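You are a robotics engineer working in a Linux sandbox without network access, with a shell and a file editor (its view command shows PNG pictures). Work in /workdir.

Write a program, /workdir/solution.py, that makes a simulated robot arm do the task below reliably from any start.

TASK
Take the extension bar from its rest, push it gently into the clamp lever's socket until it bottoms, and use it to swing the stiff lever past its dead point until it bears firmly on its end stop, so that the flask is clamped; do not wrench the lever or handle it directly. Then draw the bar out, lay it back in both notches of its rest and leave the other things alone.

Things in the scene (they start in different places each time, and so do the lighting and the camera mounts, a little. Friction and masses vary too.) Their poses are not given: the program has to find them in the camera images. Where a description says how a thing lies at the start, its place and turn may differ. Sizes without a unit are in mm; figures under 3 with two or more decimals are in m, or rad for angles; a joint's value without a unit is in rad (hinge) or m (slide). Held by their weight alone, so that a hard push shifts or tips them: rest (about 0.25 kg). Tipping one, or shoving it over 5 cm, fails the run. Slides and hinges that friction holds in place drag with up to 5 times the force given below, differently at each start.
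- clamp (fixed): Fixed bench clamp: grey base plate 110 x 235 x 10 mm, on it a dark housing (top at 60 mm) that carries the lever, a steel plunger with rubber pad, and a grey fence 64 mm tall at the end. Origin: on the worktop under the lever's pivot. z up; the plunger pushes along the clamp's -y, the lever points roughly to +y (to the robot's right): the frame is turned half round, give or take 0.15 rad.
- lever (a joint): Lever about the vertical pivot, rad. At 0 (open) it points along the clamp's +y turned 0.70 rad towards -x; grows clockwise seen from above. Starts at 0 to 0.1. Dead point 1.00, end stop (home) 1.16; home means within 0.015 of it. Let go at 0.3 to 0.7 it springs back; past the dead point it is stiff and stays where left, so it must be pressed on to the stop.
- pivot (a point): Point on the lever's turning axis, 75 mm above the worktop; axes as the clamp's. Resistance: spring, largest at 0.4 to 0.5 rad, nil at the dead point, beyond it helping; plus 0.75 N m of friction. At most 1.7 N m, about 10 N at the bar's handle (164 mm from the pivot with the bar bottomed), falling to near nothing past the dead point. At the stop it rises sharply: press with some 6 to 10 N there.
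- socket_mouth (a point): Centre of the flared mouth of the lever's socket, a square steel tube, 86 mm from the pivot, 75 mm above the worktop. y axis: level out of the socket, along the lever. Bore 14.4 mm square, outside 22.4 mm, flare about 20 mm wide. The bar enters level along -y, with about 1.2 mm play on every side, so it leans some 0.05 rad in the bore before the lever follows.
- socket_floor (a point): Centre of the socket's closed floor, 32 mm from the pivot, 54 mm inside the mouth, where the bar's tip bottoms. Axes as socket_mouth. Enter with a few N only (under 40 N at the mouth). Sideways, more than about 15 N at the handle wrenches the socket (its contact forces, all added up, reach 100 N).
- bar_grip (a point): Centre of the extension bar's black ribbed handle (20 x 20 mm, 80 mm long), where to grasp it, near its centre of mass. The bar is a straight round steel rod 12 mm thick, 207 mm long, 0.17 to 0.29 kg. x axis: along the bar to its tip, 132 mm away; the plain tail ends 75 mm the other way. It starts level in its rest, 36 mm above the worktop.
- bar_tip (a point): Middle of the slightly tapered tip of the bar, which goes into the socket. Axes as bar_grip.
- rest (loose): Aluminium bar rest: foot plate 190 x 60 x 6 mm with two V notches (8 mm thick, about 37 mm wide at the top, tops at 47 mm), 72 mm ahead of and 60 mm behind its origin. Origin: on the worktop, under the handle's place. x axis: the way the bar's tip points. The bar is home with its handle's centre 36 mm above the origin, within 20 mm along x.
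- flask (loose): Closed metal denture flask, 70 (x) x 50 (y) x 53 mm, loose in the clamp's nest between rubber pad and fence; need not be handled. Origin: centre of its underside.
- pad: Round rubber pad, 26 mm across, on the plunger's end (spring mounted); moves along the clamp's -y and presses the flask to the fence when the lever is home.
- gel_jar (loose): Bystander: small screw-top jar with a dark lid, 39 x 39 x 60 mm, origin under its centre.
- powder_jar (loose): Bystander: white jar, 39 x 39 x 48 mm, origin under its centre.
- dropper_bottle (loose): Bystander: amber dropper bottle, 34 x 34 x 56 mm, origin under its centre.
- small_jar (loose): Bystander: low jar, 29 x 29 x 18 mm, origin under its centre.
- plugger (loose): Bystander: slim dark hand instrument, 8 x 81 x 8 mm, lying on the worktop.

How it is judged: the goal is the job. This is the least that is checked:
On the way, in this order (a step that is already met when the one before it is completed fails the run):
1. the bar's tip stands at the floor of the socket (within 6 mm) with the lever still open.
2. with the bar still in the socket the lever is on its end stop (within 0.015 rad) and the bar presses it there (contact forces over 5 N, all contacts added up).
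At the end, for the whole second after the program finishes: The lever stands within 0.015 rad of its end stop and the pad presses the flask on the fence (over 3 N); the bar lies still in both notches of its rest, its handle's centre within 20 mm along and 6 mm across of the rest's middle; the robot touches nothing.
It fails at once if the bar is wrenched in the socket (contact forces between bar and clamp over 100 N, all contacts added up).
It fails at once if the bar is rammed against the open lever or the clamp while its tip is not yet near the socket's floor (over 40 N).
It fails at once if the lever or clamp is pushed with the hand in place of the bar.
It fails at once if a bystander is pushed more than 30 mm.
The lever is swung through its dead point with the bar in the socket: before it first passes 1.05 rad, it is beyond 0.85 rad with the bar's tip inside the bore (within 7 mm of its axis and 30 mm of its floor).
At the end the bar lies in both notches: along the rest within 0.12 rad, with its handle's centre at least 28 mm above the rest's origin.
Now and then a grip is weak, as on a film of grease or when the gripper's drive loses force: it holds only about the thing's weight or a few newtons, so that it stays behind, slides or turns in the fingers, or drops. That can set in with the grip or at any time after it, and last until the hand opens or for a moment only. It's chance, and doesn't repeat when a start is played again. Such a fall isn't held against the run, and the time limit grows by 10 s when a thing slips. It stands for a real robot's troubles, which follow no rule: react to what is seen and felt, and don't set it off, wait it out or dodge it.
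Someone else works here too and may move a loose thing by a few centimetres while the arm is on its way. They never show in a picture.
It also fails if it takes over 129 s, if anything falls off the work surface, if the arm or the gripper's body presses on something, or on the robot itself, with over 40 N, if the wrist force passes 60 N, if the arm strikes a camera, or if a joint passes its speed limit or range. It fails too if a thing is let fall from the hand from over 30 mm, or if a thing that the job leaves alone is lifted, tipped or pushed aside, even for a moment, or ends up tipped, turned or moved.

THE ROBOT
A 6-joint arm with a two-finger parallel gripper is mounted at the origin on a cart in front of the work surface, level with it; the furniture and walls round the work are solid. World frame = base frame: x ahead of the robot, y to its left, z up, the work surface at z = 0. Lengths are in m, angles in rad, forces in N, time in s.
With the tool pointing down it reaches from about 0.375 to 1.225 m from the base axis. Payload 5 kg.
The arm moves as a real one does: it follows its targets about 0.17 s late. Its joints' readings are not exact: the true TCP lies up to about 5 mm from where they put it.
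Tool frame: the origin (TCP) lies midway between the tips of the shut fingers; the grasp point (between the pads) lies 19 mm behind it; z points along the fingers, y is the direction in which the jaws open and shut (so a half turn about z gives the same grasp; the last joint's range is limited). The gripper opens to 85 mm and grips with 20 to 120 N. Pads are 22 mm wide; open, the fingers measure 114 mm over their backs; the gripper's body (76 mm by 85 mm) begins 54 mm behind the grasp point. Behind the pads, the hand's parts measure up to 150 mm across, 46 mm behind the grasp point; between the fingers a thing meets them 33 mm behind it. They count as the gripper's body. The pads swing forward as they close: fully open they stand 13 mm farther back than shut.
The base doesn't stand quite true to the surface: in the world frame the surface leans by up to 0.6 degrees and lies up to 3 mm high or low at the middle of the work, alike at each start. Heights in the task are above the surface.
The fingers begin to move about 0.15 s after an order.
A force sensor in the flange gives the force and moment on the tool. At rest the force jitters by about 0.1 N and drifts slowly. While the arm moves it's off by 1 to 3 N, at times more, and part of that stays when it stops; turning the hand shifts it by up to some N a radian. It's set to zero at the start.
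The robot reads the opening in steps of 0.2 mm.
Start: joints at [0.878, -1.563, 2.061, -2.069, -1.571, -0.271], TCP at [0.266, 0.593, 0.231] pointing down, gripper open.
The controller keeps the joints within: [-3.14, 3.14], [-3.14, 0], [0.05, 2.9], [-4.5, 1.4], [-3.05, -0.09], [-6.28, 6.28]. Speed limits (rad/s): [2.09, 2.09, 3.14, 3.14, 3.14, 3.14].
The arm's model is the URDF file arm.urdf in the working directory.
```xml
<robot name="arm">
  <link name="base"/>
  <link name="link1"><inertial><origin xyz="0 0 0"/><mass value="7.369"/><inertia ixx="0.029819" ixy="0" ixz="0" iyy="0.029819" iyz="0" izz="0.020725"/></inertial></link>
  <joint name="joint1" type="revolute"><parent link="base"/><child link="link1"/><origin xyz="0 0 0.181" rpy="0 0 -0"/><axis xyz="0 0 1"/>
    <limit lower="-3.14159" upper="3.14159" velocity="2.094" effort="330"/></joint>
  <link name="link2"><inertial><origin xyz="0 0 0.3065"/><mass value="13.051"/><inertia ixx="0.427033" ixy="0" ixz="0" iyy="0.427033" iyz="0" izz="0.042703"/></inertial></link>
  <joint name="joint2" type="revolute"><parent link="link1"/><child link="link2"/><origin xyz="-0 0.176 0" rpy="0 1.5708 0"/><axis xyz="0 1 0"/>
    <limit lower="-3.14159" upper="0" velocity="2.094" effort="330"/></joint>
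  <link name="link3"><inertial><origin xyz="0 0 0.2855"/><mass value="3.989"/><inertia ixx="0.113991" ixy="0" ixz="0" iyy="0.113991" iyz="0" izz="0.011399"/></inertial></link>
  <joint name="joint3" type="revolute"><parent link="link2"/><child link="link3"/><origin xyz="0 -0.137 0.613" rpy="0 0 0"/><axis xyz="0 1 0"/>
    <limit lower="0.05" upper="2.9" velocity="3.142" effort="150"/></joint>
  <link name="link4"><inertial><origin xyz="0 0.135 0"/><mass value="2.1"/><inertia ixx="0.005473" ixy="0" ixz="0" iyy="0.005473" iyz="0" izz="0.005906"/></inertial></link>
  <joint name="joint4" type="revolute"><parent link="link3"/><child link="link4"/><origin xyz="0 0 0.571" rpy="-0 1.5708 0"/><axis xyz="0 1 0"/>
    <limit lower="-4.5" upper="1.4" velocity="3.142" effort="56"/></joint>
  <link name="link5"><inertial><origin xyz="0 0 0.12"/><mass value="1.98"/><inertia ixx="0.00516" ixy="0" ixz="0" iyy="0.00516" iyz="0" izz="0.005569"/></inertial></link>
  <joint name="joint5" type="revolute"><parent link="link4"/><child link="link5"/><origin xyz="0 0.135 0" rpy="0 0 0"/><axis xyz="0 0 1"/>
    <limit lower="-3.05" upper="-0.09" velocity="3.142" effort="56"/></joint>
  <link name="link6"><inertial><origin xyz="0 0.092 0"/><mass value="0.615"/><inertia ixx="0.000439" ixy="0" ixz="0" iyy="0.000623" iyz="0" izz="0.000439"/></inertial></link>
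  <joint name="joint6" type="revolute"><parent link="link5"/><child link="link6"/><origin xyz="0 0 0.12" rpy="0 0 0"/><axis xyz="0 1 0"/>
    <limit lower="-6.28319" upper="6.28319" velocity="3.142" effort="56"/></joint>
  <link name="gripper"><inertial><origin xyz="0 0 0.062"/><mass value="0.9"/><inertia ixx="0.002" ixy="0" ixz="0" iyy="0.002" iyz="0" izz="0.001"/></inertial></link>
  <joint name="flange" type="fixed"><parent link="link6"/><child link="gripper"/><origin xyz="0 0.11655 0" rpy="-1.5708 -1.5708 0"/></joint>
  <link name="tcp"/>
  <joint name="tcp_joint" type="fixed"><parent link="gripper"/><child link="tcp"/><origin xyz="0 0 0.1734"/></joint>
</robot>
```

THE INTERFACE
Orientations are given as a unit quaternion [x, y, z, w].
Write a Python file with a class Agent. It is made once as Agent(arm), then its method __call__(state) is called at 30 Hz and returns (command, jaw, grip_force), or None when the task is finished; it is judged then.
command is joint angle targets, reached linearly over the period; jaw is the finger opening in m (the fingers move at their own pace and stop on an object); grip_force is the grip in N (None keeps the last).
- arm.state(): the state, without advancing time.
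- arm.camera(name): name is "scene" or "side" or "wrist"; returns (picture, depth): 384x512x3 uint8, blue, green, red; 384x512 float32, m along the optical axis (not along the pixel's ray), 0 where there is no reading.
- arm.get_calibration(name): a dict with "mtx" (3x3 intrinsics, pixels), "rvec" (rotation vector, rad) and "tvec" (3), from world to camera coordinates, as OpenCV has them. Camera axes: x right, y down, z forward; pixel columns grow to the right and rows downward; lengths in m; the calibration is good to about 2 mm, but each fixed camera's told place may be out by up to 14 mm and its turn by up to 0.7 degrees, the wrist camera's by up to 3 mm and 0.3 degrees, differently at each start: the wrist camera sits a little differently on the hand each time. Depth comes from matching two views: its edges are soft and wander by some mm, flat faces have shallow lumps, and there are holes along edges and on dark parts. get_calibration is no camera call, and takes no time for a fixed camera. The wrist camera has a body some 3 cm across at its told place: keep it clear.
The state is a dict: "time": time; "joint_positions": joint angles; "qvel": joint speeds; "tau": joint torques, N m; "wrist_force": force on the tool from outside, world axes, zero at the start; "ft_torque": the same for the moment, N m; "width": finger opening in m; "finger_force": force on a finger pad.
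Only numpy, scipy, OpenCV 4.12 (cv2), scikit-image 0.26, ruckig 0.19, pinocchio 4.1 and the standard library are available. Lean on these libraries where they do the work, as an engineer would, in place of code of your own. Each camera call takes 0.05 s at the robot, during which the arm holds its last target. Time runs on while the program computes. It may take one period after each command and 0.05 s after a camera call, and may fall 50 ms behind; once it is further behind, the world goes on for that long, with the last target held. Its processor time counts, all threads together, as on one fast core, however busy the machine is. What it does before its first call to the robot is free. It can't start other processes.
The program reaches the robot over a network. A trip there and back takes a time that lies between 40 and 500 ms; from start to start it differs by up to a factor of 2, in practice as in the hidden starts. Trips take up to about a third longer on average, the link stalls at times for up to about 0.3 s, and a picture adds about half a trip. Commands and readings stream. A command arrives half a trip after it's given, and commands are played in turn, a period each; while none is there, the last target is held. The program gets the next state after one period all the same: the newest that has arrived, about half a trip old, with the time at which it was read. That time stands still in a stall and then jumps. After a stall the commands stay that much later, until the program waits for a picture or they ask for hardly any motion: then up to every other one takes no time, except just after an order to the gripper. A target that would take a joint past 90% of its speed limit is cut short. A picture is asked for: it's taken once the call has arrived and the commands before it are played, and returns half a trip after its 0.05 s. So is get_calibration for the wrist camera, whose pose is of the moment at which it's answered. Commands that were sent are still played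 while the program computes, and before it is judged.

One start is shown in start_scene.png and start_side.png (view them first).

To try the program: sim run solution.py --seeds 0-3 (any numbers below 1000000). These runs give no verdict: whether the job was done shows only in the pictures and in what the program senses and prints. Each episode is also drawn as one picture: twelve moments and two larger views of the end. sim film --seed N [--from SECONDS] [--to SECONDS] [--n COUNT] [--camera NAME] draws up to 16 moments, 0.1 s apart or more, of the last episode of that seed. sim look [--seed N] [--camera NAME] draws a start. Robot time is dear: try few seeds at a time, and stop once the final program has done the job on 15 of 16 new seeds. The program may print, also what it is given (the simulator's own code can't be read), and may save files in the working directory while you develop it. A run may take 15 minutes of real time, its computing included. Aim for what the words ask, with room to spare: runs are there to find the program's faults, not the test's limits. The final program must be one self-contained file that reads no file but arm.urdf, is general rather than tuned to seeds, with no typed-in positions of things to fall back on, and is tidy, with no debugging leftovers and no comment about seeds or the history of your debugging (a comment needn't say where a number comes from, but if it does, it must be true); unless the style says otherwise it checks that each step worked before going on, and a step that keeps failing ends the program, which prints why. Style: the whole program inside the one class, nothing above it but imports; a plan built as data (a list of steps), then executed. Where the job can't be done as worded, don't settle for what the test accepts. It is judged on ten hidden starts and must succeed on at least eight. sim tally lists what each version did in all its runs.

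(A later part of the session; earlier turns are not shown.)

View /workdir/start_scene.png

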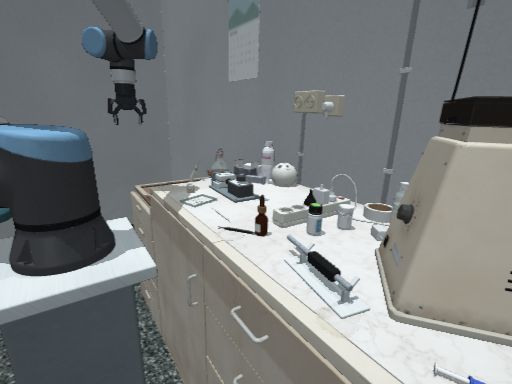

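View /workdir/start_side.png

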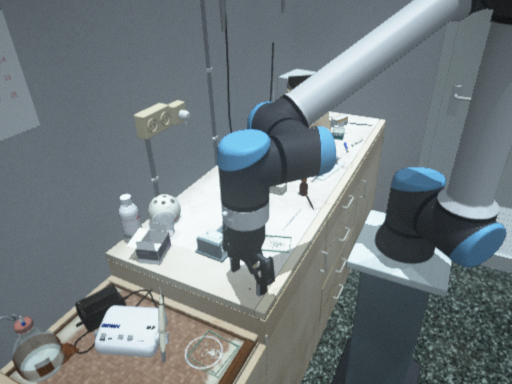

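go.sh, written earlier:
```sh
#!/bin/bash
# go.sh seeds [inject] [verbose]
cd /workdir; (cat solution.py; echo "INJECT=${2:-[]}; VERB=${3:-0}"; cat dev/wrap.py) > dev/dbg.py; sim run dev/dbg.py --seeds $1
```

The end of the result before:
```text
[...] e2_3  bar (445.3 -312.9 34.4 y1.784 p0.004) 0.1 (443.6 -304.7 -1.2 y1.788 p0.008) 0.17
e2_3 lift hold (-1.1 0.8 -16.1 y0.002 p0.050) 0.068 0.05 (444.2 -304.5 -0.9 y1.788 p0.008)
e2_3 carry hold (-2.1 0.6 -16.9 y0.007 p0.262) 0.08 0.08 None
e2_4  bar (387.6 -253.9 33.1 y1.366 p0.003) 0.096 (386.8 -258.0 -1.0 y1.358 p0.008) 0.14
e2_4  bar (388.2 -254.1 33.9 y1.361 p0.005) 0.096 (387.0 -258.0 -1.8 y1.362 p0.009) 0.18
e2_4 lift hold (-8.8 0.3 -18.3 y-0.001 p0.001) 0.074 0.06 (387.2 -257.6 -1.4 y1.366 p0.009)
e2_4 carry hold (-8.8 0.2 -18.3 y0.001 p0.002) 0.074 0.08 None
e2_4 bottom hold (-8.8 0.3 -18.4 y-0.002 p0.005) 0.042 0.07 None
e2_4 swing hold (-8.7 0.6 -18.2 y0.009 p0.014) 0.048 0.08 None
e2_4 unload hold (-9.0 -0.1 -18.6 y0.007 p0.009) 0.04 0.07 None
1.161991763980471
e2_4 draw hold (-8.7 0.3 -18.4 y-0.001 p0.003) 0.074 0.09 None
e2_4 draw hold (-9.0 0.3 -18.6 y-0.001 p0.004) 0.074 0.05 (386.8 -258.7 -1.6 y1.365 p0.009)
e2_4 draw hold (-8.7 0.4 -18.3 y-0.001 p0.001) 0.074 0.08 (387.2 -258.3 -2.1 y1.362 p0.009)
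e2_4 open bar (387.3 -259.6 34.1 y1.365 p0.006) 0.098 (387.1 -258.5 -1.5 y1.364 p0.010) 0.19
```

```bash
cd /workdir; dev/go.sh 0-1 "[]" 1
```

```text
seed 0: ran (74.55 s, 1.33 s of it while the program computed)
  peaks (forces smoothed over 0.04 s; joint_speed as a share of its limit): {'wrist_N': 17.49, 'joint_speed': 0.5}
  printed:
      [0.0-0.2] get ready:
      [0.2-3.0] find the clamp: C(574.2 163.3 4.5 y1.273 p0.008) a=0.057
      [3.0-7.4] align the camera: C(575.5 160.0 3.6 y1.273 p0.007) a=0.051
      [7.4-9.5] find the rest: B(447.3 -311.0 33.8 y1.795 p0.003) R(444.8 -303.5 0.7 y1.781 p0.009)
      [9.5-13.6] find the bar: B(445.2 -313.6 34.4 y1.787 p0.004) R(443.3 -304.9 -1.1 y1.787 p0.008)
      [13.6-17.0] take the bar: H(0.2 0.8 -18.5 y0.002 p-0.001)
      [17.0-34.5] bottom the bar in the socket: lean(0.18, 0.06) H(0.3 0.8 -18.4 y0.001 p-0.004) H(0.1 1.1 -18.4 y-0.002 p-0.002) give 0.0 F[1.8 0.1 1.7] touch True left 3.6 H(0.2 1.3 -18.5 y-0.009 p-0.002)
      [34.5-48.7] swing the lever home: sock 1.157 H(0.2 0.7 -18.5 y0.004 p-0.001) peak tq 2.08 H 16.6 Mz 0.66 sum~53 base 0.71 press 1.36 H 12.9 at 1.194
      [48.7-56.8] draw the bar out: lean(0.0, 0.0) give 0.0 F[0.1 0.1 0.6] H(0.3 0.8 -18.5 y0.002 p-0.001) give 0.0 F[0.2 0.2 1.5] H(0.1 1.0 -18.6 y-0.001 p-0.000)
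      [56.8-70.1] lay the bar in its rest: H(0.1 0.9 -18.5 y-0.000 p-0.004) R(444.1 -304.9 -1.0 y1.785 p0.007) H(0.3 0.9 -18.5 y-0.001 p-0.002) R(444.4 -304.8 -1.7 y1.787 p0.008) touch True left 1.9 R(444.1 -304.8 -1.0 y1.787 p0.008) B(443.8 -304.6 34.7 y1.782 p0.003)
      [70.1-73.0] inspect the lever: C(575.4 160.4 3.5 y1.273 p0.011) a=1.163
    Done: the flask is clamped and the bar is back in its rest.
    saved 5
seed 1: ran (79.7 s, 1.42 s of it while the program computed)
  peaks (forces smoothed over 0.04 s; joint_speed as a share of its limit): {'wrist_N': 16.43, 'joint_speed': 0.41}
  printed:
      [0.0-0.2] get ready:
      [0.2-3.1] find the clamp: C(528.6 235.1 3.9 y1.753 p0.008) a=0.067
      [3.1-7.6] align the camera: C(531.0 235.7 3.1 y1.753 p0.007) a=0.068
      [7.6-12.2] find the rest: BNone B(386.3 -253.7 32.8 y1.349 p0.009) R(387.0 -257.6 -0.9 y1.363 p0.008)
      [12.2-16.2] find the bar: B(387.9 -254.0 33.9 y1.361 p0.007) R(386.8 -257.9 -1.6 y1.362 p0.009)
      [16.2-19.8] take the bar: H(0.1 0.2 -18.4 y0.001 p-0.001)
      [19.8-38.3] bottom the bar in the socket: lean(0.0, 0.0) H(0.1 0.1 -18.4 y0.001 p-0.002) H(0.0 0.4 -18.4 y-0.002 p-0.002) give 0.0 F[0.1 0.1 1.1] touch True left 3.9 H(-0.1 -0.5 -18.5 y0.014 p0.001)
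      [38.3-52.7] swing the lever home: sock 1.161 H(0.0 -0.2 -18.4 y0.007 p-0.002) peak tq 1.99 H 15.3 Mz 0.54 sum~53 base 0.59 press 1.23 H 10.6 at 1.195
      [52.7-60.8] draw the bar out: lean(0.0, 0.0) give 0.0 F[0.  0.  0.7] H(-0.1 0.2 -18.5 y0.002 p-0.001) give 0.0 F[0.1 0.  0.9] H(-0.1 0.4 -18.4 y-0.001 p-0.003)
      [60.8-74.3] lay the bar in its rest: H(-0.1 0.2 -18.5 y-0.000 p-0.002) R(387.4 -257.8 -1.5 y1.361 p0.009) H(-0.0 0.3 -18.5 y0.000 p-0.001) R(387.4 -258.4 -2.2 y1.362 p0.009) touch True left 1.9 R(387.2 -258.0 -1.5 y1.363 p0.009) B(387.3 -258.9 34.2 y1.363 p0.006)
      [74.3-78.1] inspect the lever: C(530.9 235.9 3.0 y1.753 p0.009) a=1.166
    Done: the flask is clamped and the bar is back in its rest.
    saved 6
seed 0 drawn, picture: /workdir/pics/film_7_0.png
seed 1 drawn, picture: /workdir/pics/film_7_1.png
2 run
```

```bash
cd /workdir; python3 dev/pl.py data/r5.pkl 20 70
```

View /workdir/m1.png

View /workdir/pics/film_7_0.png

```text
0.0 get ready; 0.2 find the clamp; 2.5 align the camera; 6.9 find the rest; 9.0 find the bar; 13.1 take the bar; 16.5 bottom the bar in the socket; 34.0 swing the lever home; 48.2 draw the bar out; 56.3 lay the bar in its rest; 69.6 inspect the lever;
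```

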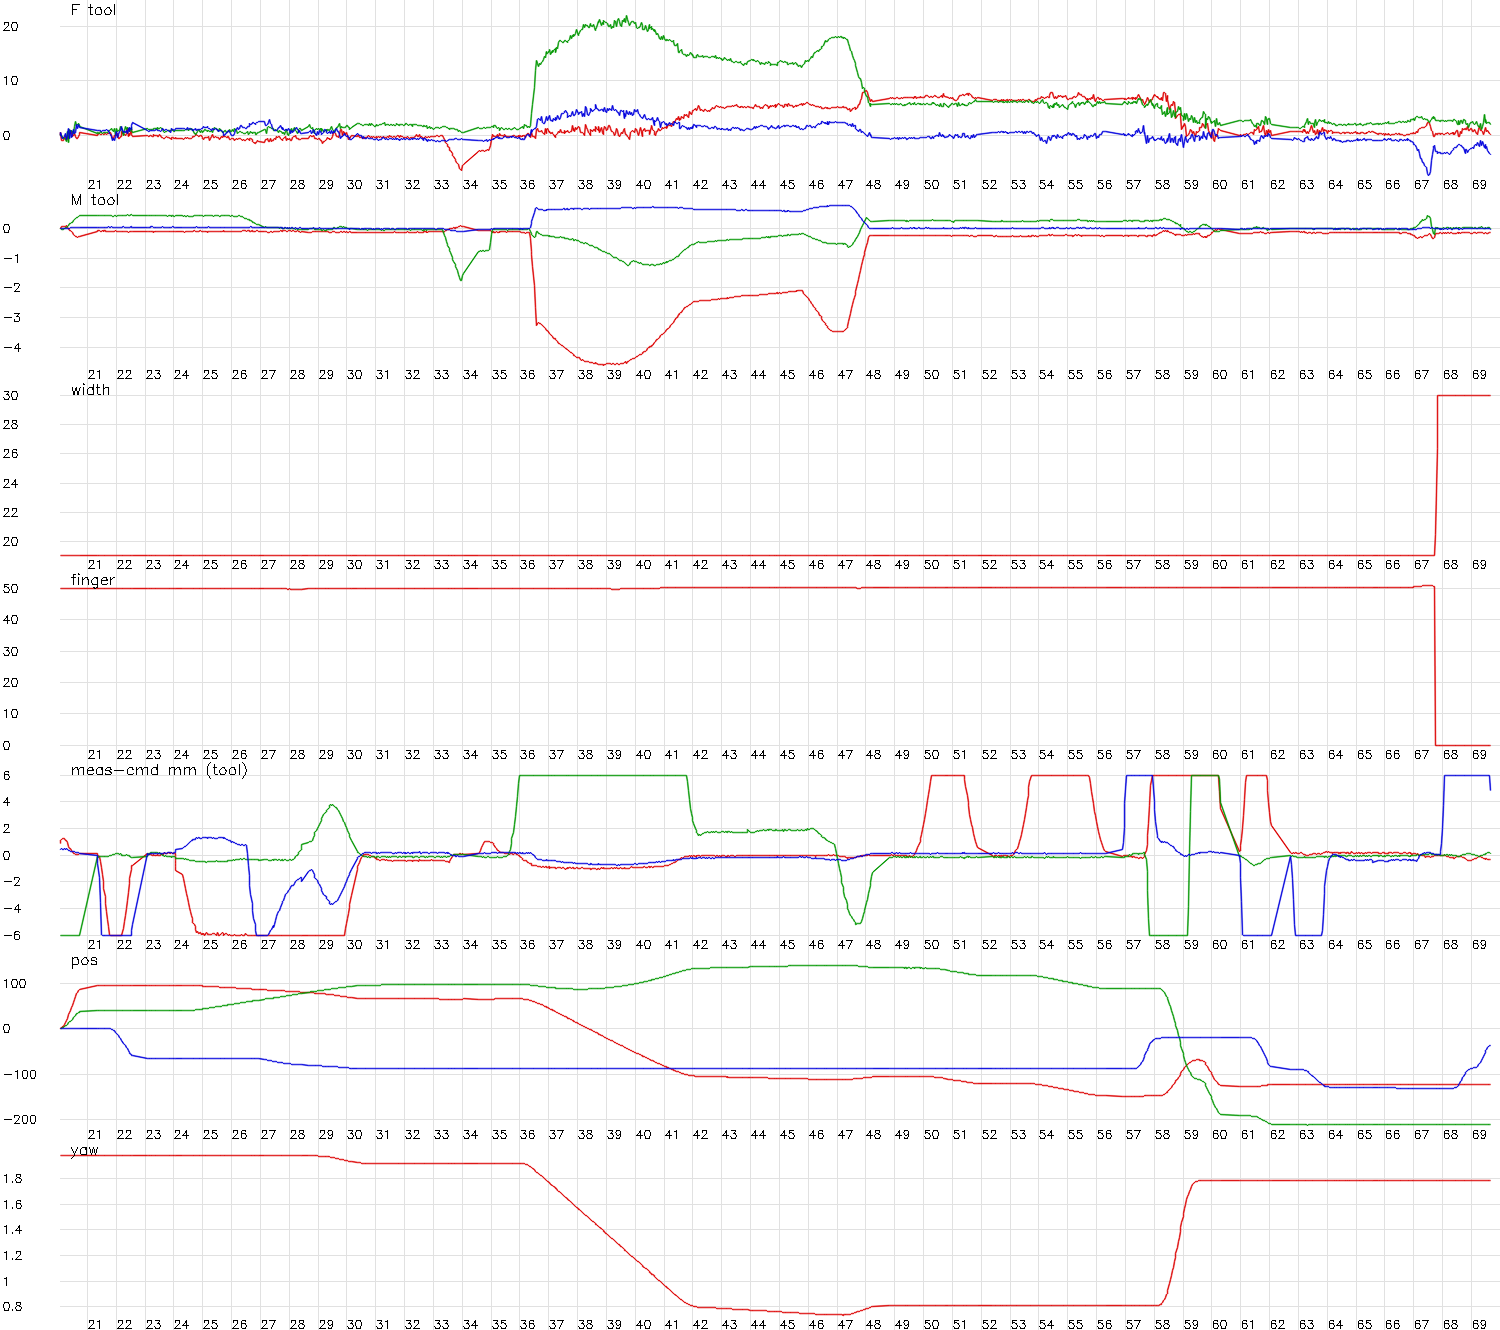

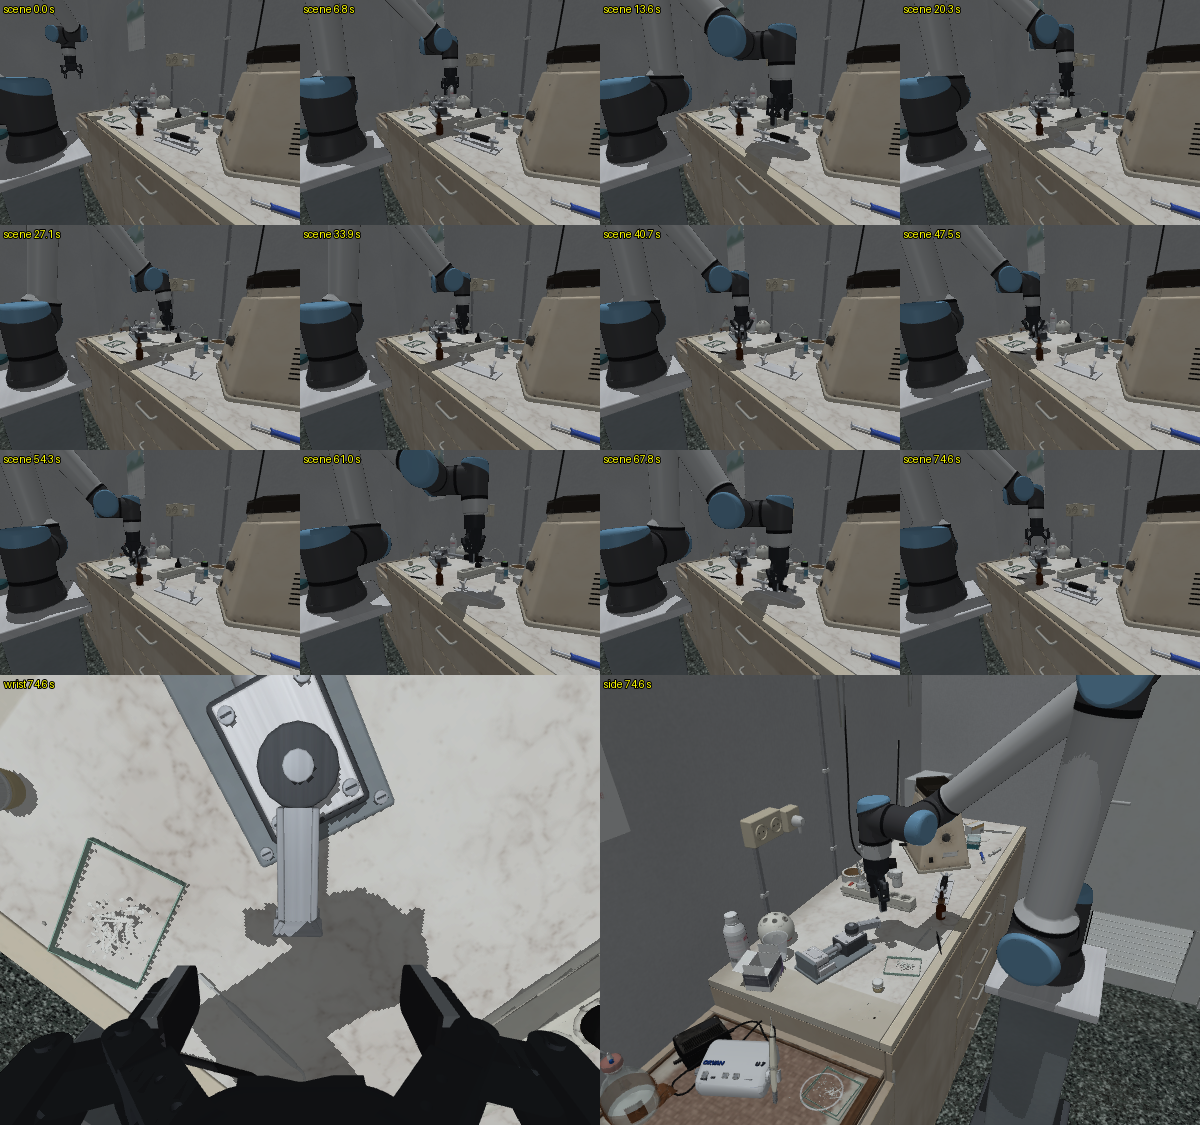

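```bash
cd /workdir; dev/go.sh 2-7
```

```text
seed 2: stopped at 27.27 s: the force at the wrist passed 60 N (27.27 s, 0.85 s of it while the program computed)
  peaks (forces smoothed over 0.04 s; joint_speed as a share of its limit): {'wrist_N': 82.2, 'joint_speed': 0.44}
  printed:
      [0.3-3.3] find the clamp: C(587.0 93.1 -0.1 y1.068 p0.011) a=0.025
      [3.3-8.4] align the camera: C(587.2 88.2 -0.1 y1.068 p0.011) a=0.028
      [8.4-13.2] find the rest: BNone B(397.4 -288.3 29.4 y1.531 p-0.002) R(397.7 -289.4 -4.3 y1.529 p0.010)
      [13.2-17.6] find the bar: B(397.5 -288.6 31.7 y1.529 p0.006) R(397.4 -289.7 -4.1 y1.526 p0.010)
      [17.6-21.6] take the bar: H(-0.0 -0.6 -19.0 y0.002 p-0.001)
      [21.6-27.0] bottom the bar in the socket: lean(0.0, 0.0) H(0.1 -0.3 -18.9 y-0.001 p-0.001)
seed 3: ran (84.41 s, 1.38 s of it while the program computed)
  peaks (forces smoothed over 0.04 s; joint_speed as a share of its limit): {'wrist_N': 16.54, 'joint_speed': 0.54}
  printed:
      [0.3-3.3] find the clamp: C(533.6 246.0 3.9 y1.260 p0.008) a=0.031
      [3.3-8.2] align the camera: C(535.0 245.8 3.4 y1.260 p0.007) a=0.036
      [8.2-13.2] find the rest: BNone B(394.6 -390.3 31.5 y1.785 p-0.009) R(395.4 -387.6 -2.0 y1.782 p0.008)
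      [13.2-17.5] find the bar: B(395.3 -390.8 32.8 y1.782 p0.003) R(394.8 -388.0 -2.8 y1.784 p0.007)
      [17.5-21.4] take the bar: H(0.1 0.6 -18.6 y0.003 p-0.004)
      [21.4-40.5] bottom the bar in the socket: lean(0.0, 0.0) H(-0.1 0.8 -18.6 y-0.000 p-0.003) H(0.2 1.0 -18.6 y-0.003 p-0.003) give 0.0 F[0.1 0.  0.9] touch True left 3.3 H(0.1 0.8 -18.8 y-0.001 p0.000)
      [40.5-55.0] swing the lever home: sock 1.158 H(-0.1 0.7 -18.8 y0.003 p0.000) peak tq 1.99 H 15.2 Mz 0.52 sum~53 base 0.55 press 1.29 H 11.7 at 1.194
      [55.0-63.7] draw the bar out: lean(0.0, 0.0) give 0.0 F[0.1 0.  0.7] H(0.1 0.7 -18.6 y0.002 p-0.003) give 0.0 F[0.1 0.  0.7] H(0.1 0.9 -18.8 y0.000 p-0.001)
      [63.7-78.3] lay the bar in its rest: H(-0.0 0.9 -18.6 y-0.000 p-0.004) R(396.0 -387.8 -2.6 y1.786 p0.007) H(-0.0 0.9 -18.6 y-0.001 p-0.003) R(395.7 -387.9 -3.1 y1.781 p0.006) touch True left 2.1 R(395.6 -387.8 -2.5 y1.782 p0.007) B(395.7 -388.0 33.4 y1.782 p0.004)
      [78.3-82.7] inspect the lever: C(534.6 245.9 3.3 y1.260 p0.010) a=1.159
    Done: the flask is clamped and the bar is back in its rest.
    saved 7
seed 4: ran (91.18 s, 1.85 s of it while the program computed)
  peaks (forces smoothed over 0.04 s; joint_speed as a share of its limit): {'wrist_N': 16.83, 'joint_speed': 0.41}
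  printed:
      [0.3-11.1] find the clamp: C(564.3 166.0 -0.6 y1.639 p0.008) a=0.074
      [11.1-15.9] align the camera: C(564.4 166.8 -1.0 y1.639 p0.007) a=0.066
      [15.9-20.7] find the rest: BNone B(383.7 -324.0 28.6 y1.539 p0.012) R(384.2 -328.0 -5.4 y1.534 p0.008)
      [20.7-24.9] find the bar: B(384.0 -324.1 29.8 y1.533 p0.007) R(383.7 -327.5 -5.8 y1.531 p0.007)
      [24.9-28.8] take the bar: H(0.4 0.8 -18.7 y-0.002 p-0.002)
      [28.8-47.9] bottom the bar in the socket: lean(0.0, 0.0) H(0.5 1.0 -18.7 y-0.005 p-0.003) H(0.5 0.6 -18.7 y-0.001 p-0.003) give 0.0 F[0.2 0.1 1. ] touch True left 3.5 H(0.4 1.0 -18.9 y-0.007 p0.003)
      [47.9-63.3] swing the lever home: sock 1.160 H(0.6 0.7 -19.0 y-0.002 p0.003) peak tq 1.97 H 15.6 Mz 0.61 sum~51 base 0.52 press 1.31 H 11.9 at 1.196
      [63.3-71.8] draw the bar out: lean(0.0, 0.0) give 0.0 F[0.2 0.1 1.5] H(0.5 0.7 -18.8 y-0.001 p-0.001) give 0.0 F[0.1 0.1 0.6] H(0.3 0.7 -18.8 y-0.002 p-0.002)
      [71.8-85.6] lay the bar in its rest: H(0.5 0.7 -18.7 y-0.004 p-0.003) R(384.6 -328.1 -5.8 y1.536 p0.008) H(0.5 0.9 -18.6 y-0.004 p-0.004) R(384.6 -328.0 -6.2 y1.535 p0.008) touch True left 2.3 R(384.2 -327.4 -5.7 y1.534 p0.008) B(384.3 -328.1 30.3 y1.532 p0.005)
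      [85.6-89.5] inspect the lever: C(564.4 166.7 -0.9 y1.639 p0.009) a=1.158
    Done: the flask is clamped and the bar is back in its rest.
    saved 9
seed 5: ran (88.93 s, 1.85 s of it while the program computed)
  peaks (forces smoothed over 0.04 s; joint_speed as a share of its limit): {'wrist_N': 16.59, 'joint_speed': 0.42}
  printed:
      [0.2-10.9] find the clamp: C(606.1 141.8 2.1 y1.506 p0.010) a=0.012
      [10.9-15.6] align the camera: C(604.5 139.8 1.3 y1.506 p0.010) a=0.008
      [15.6-20.3] find the rest: B(635.4 -109.8 15.0 y-3.132 p0.196) RNone B(416.3 -365.4 30.4 y1.522 p0.006) R(417.1 -372.5 -3.1 y1.529 p0.010)
      [20.3-24.4] find the bar: B(416.7 -367.2 31.4 y1.532 p0.008) R(416.5 -373.6 -4.0 y1.532 p0.009)
      [24.4-28.1] take the bar: H(0.2 0.1 -18.7 y-0.003 p-0.000)
      [28.1-47.1] bottom the bar in the socket: lean(0.0, 0.0) H(0.0 -0.2 -18.7 y0.003 p-0.001) H(0.1 -0.1 -18.7 y0.001 p-0.000) give 0.0 F[0.3 0.3 1. ] touch True left 3.5 H(0.1 0.1 -18.6 y-0.003 p-0.000)
      [47.1-62.2] swing the lever home: sock 1.164 H(-0.1 0.3 -18.6 y-0.006 p-0.001) peak tq 2.11 H 16.1 Mz 0.55 sum~56 base 0.76 press 1.40 H 12.0 at 1.201
      [62.2-70.6] draw the bar out: lean(0.0, 0.0) give 0.0 F[0.2 0.1 0.9] H(0.2 -0.0 -18.7 y0.001 p-0.000) give 0.0 F[0.2 0.3 0.8] H(0.2 -0.4 -18.7 y0.006 p0.000)
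      [70.6-84.2] lay the bar in its rest: H(0.1 0.3 -18.6 y-0.004 p-0.001) R(416.4 -373.6 -4.0 y1.533 p0.010) H(0.1 0.2 -18.7 y-0.004 p0.000) R(416.4 -374.2 -4.7 y1.529 p0.009) touch True left 2.4 R(416.2 -373.5 -3.9 y1.528 p0.010) B(416.4 -374.4 31.6 y1.528 p0.009)
      [84.2-87.3] inspect the lever: C(604.5 140.5 1.2 y1.506 p0.010) a=1.166
    Done: the flask is clamped and the bar is back in its rest.
    saved 8
seed 6: stopped at 28.42 s: the force at the wrist passed 60 N (28.42 s, 0.91 s of it while the program computed)
  peaks (forces smoothed over 0.04 s; joint_speed as a share of its limit): {'wrist_N': 74.52, 'joint_speed': 0.41}
  printed:
      [0.3-3.5] find the clamp: C(539.6 86.4 3.9 y1.508 p0.008) a=0.065
      [3.5-8.7] align the camera: C(538.0 82.8 3.0 y1.508 p0.007) a=0.059
      [8.7-13.6] find the rest: B(616.8 -108.2 9.4 y3.141 p0.120) RNone B(392.8 -263.0 34.6 y1.278 p0.002) R(391.3 -269.7 0.2 y1.279 p0.008)
      [13.6-17.9] find the bar: B(393.7 -262.8 34.9 y1.278 p0.010) R(391.6 -269.1 -0.6 y1.276 p0.009)
      [17.9-22.1] take the bar: H(-0.0 0.4 -18.6 y0.002 p-0.000)
      [22.1-28.1] bottom the bar in the socket: lean(0.0, 0.0) H(0.1 0.6 -18.5 y0.000 p-0.003)
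seed 7: ran (84.94 s, 1.44 s of it while the program computed)
  peaks (forces smoothed over 0.04 s; joint_speed as a share of its limit): {'wrist_N': 16.54, 'joint_speed': 0.56}
  printed:
      [0.3-3.4] find the clamp: C(569.2 142.0 3.0 y1.230 p0.007) a=0.066
      [3.4-8.5] align the camera: C(570.5 137.7 2.0 y1.230 p0.008) a=0.063
      [8.5-13.3] find the rest: BNone B(371.5 -407.2 32.3 y1.428 p-0.008) R(372.3 -405.2 -2.5 y1.431 p0.007)
      [13.3-17.9] find the bar: B(370.3 -406.1 32.2 y1.428 p0.006) R(370.5 -404.6 -3.3 y1.429 p0.006)
      [17.9-21.9] take the bar: H(0.3 0.5 -18.6 y-0.002 p-0.003)
      [21.9-40.6] bottom the bar in the socket: lean(0.12, -0.06) H(0.3 0.2 -18.6 y-0.000 p-0.003) H(0.3 0.1 -18.7 y0.002 p-0.001) give 0.0 F[1.  0.1 1.3] touch True left 3.5 H(0.1 -0.2 -18.7 y0.007 p-0.001)
      [40.6-55.9] swing the lever home: sock 1.164 H(0.2 -0.1 -18.8 y0.006 p0.001) peak tq 1.99 H 15.5 Mz 0.58 sum~52 base 0.58 press 1.32 H 11.6 at 1.203
      [55.9-64.5] draw the bar out: lean(0.0, 0.0) give 0.0 F[0.1 0.1 0.4] H(0.2 0.2 -18.8 y0.001 p-0.001) give 0.0 F[0.1 0.1 1.7] H(0.3 0.1 -18.6 y0.003 p-0.003)
      [64.5-79.0] lay the bar in its rest: H(0.3 0.1 -18.6 y0.002 p-0.004) R(371.3 -404.5 -3.1 y1.429 p0.007) H(0.3 0.4 -18.7 y-0.002 p-0.001) R(371.1 -404.2 -3.7 y1.428 p0.006) touch True left 2.2 R(371.0 -404.4 -3.0 y1.428 p0.006) B(371.2 -404.7 32.7 y1.431 p0.005)
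      [79.0-83.2] inspect the lever: C(570.1 137.9 2.0 y1.230 p0.007) a=1.159
    Done: the flask is clamped and the bar is back in its rest.
    saved 10
seed 2 drawn, picture: /workdir/pics/film_13_2.png
seed 3 drawn, picture: /workdir/pics/film_13_3.png
seed 4 drawn, picture: /workdir/pics/film_13_4.png
seed 5 drawn, picture: /workdir/pics/film_13_5.png
seed 6 drawn, picture: /workdir/pics/film_13_6.png
seed 7 drawn, picture: /workdir/pics/film_13_7.png
6 run
```

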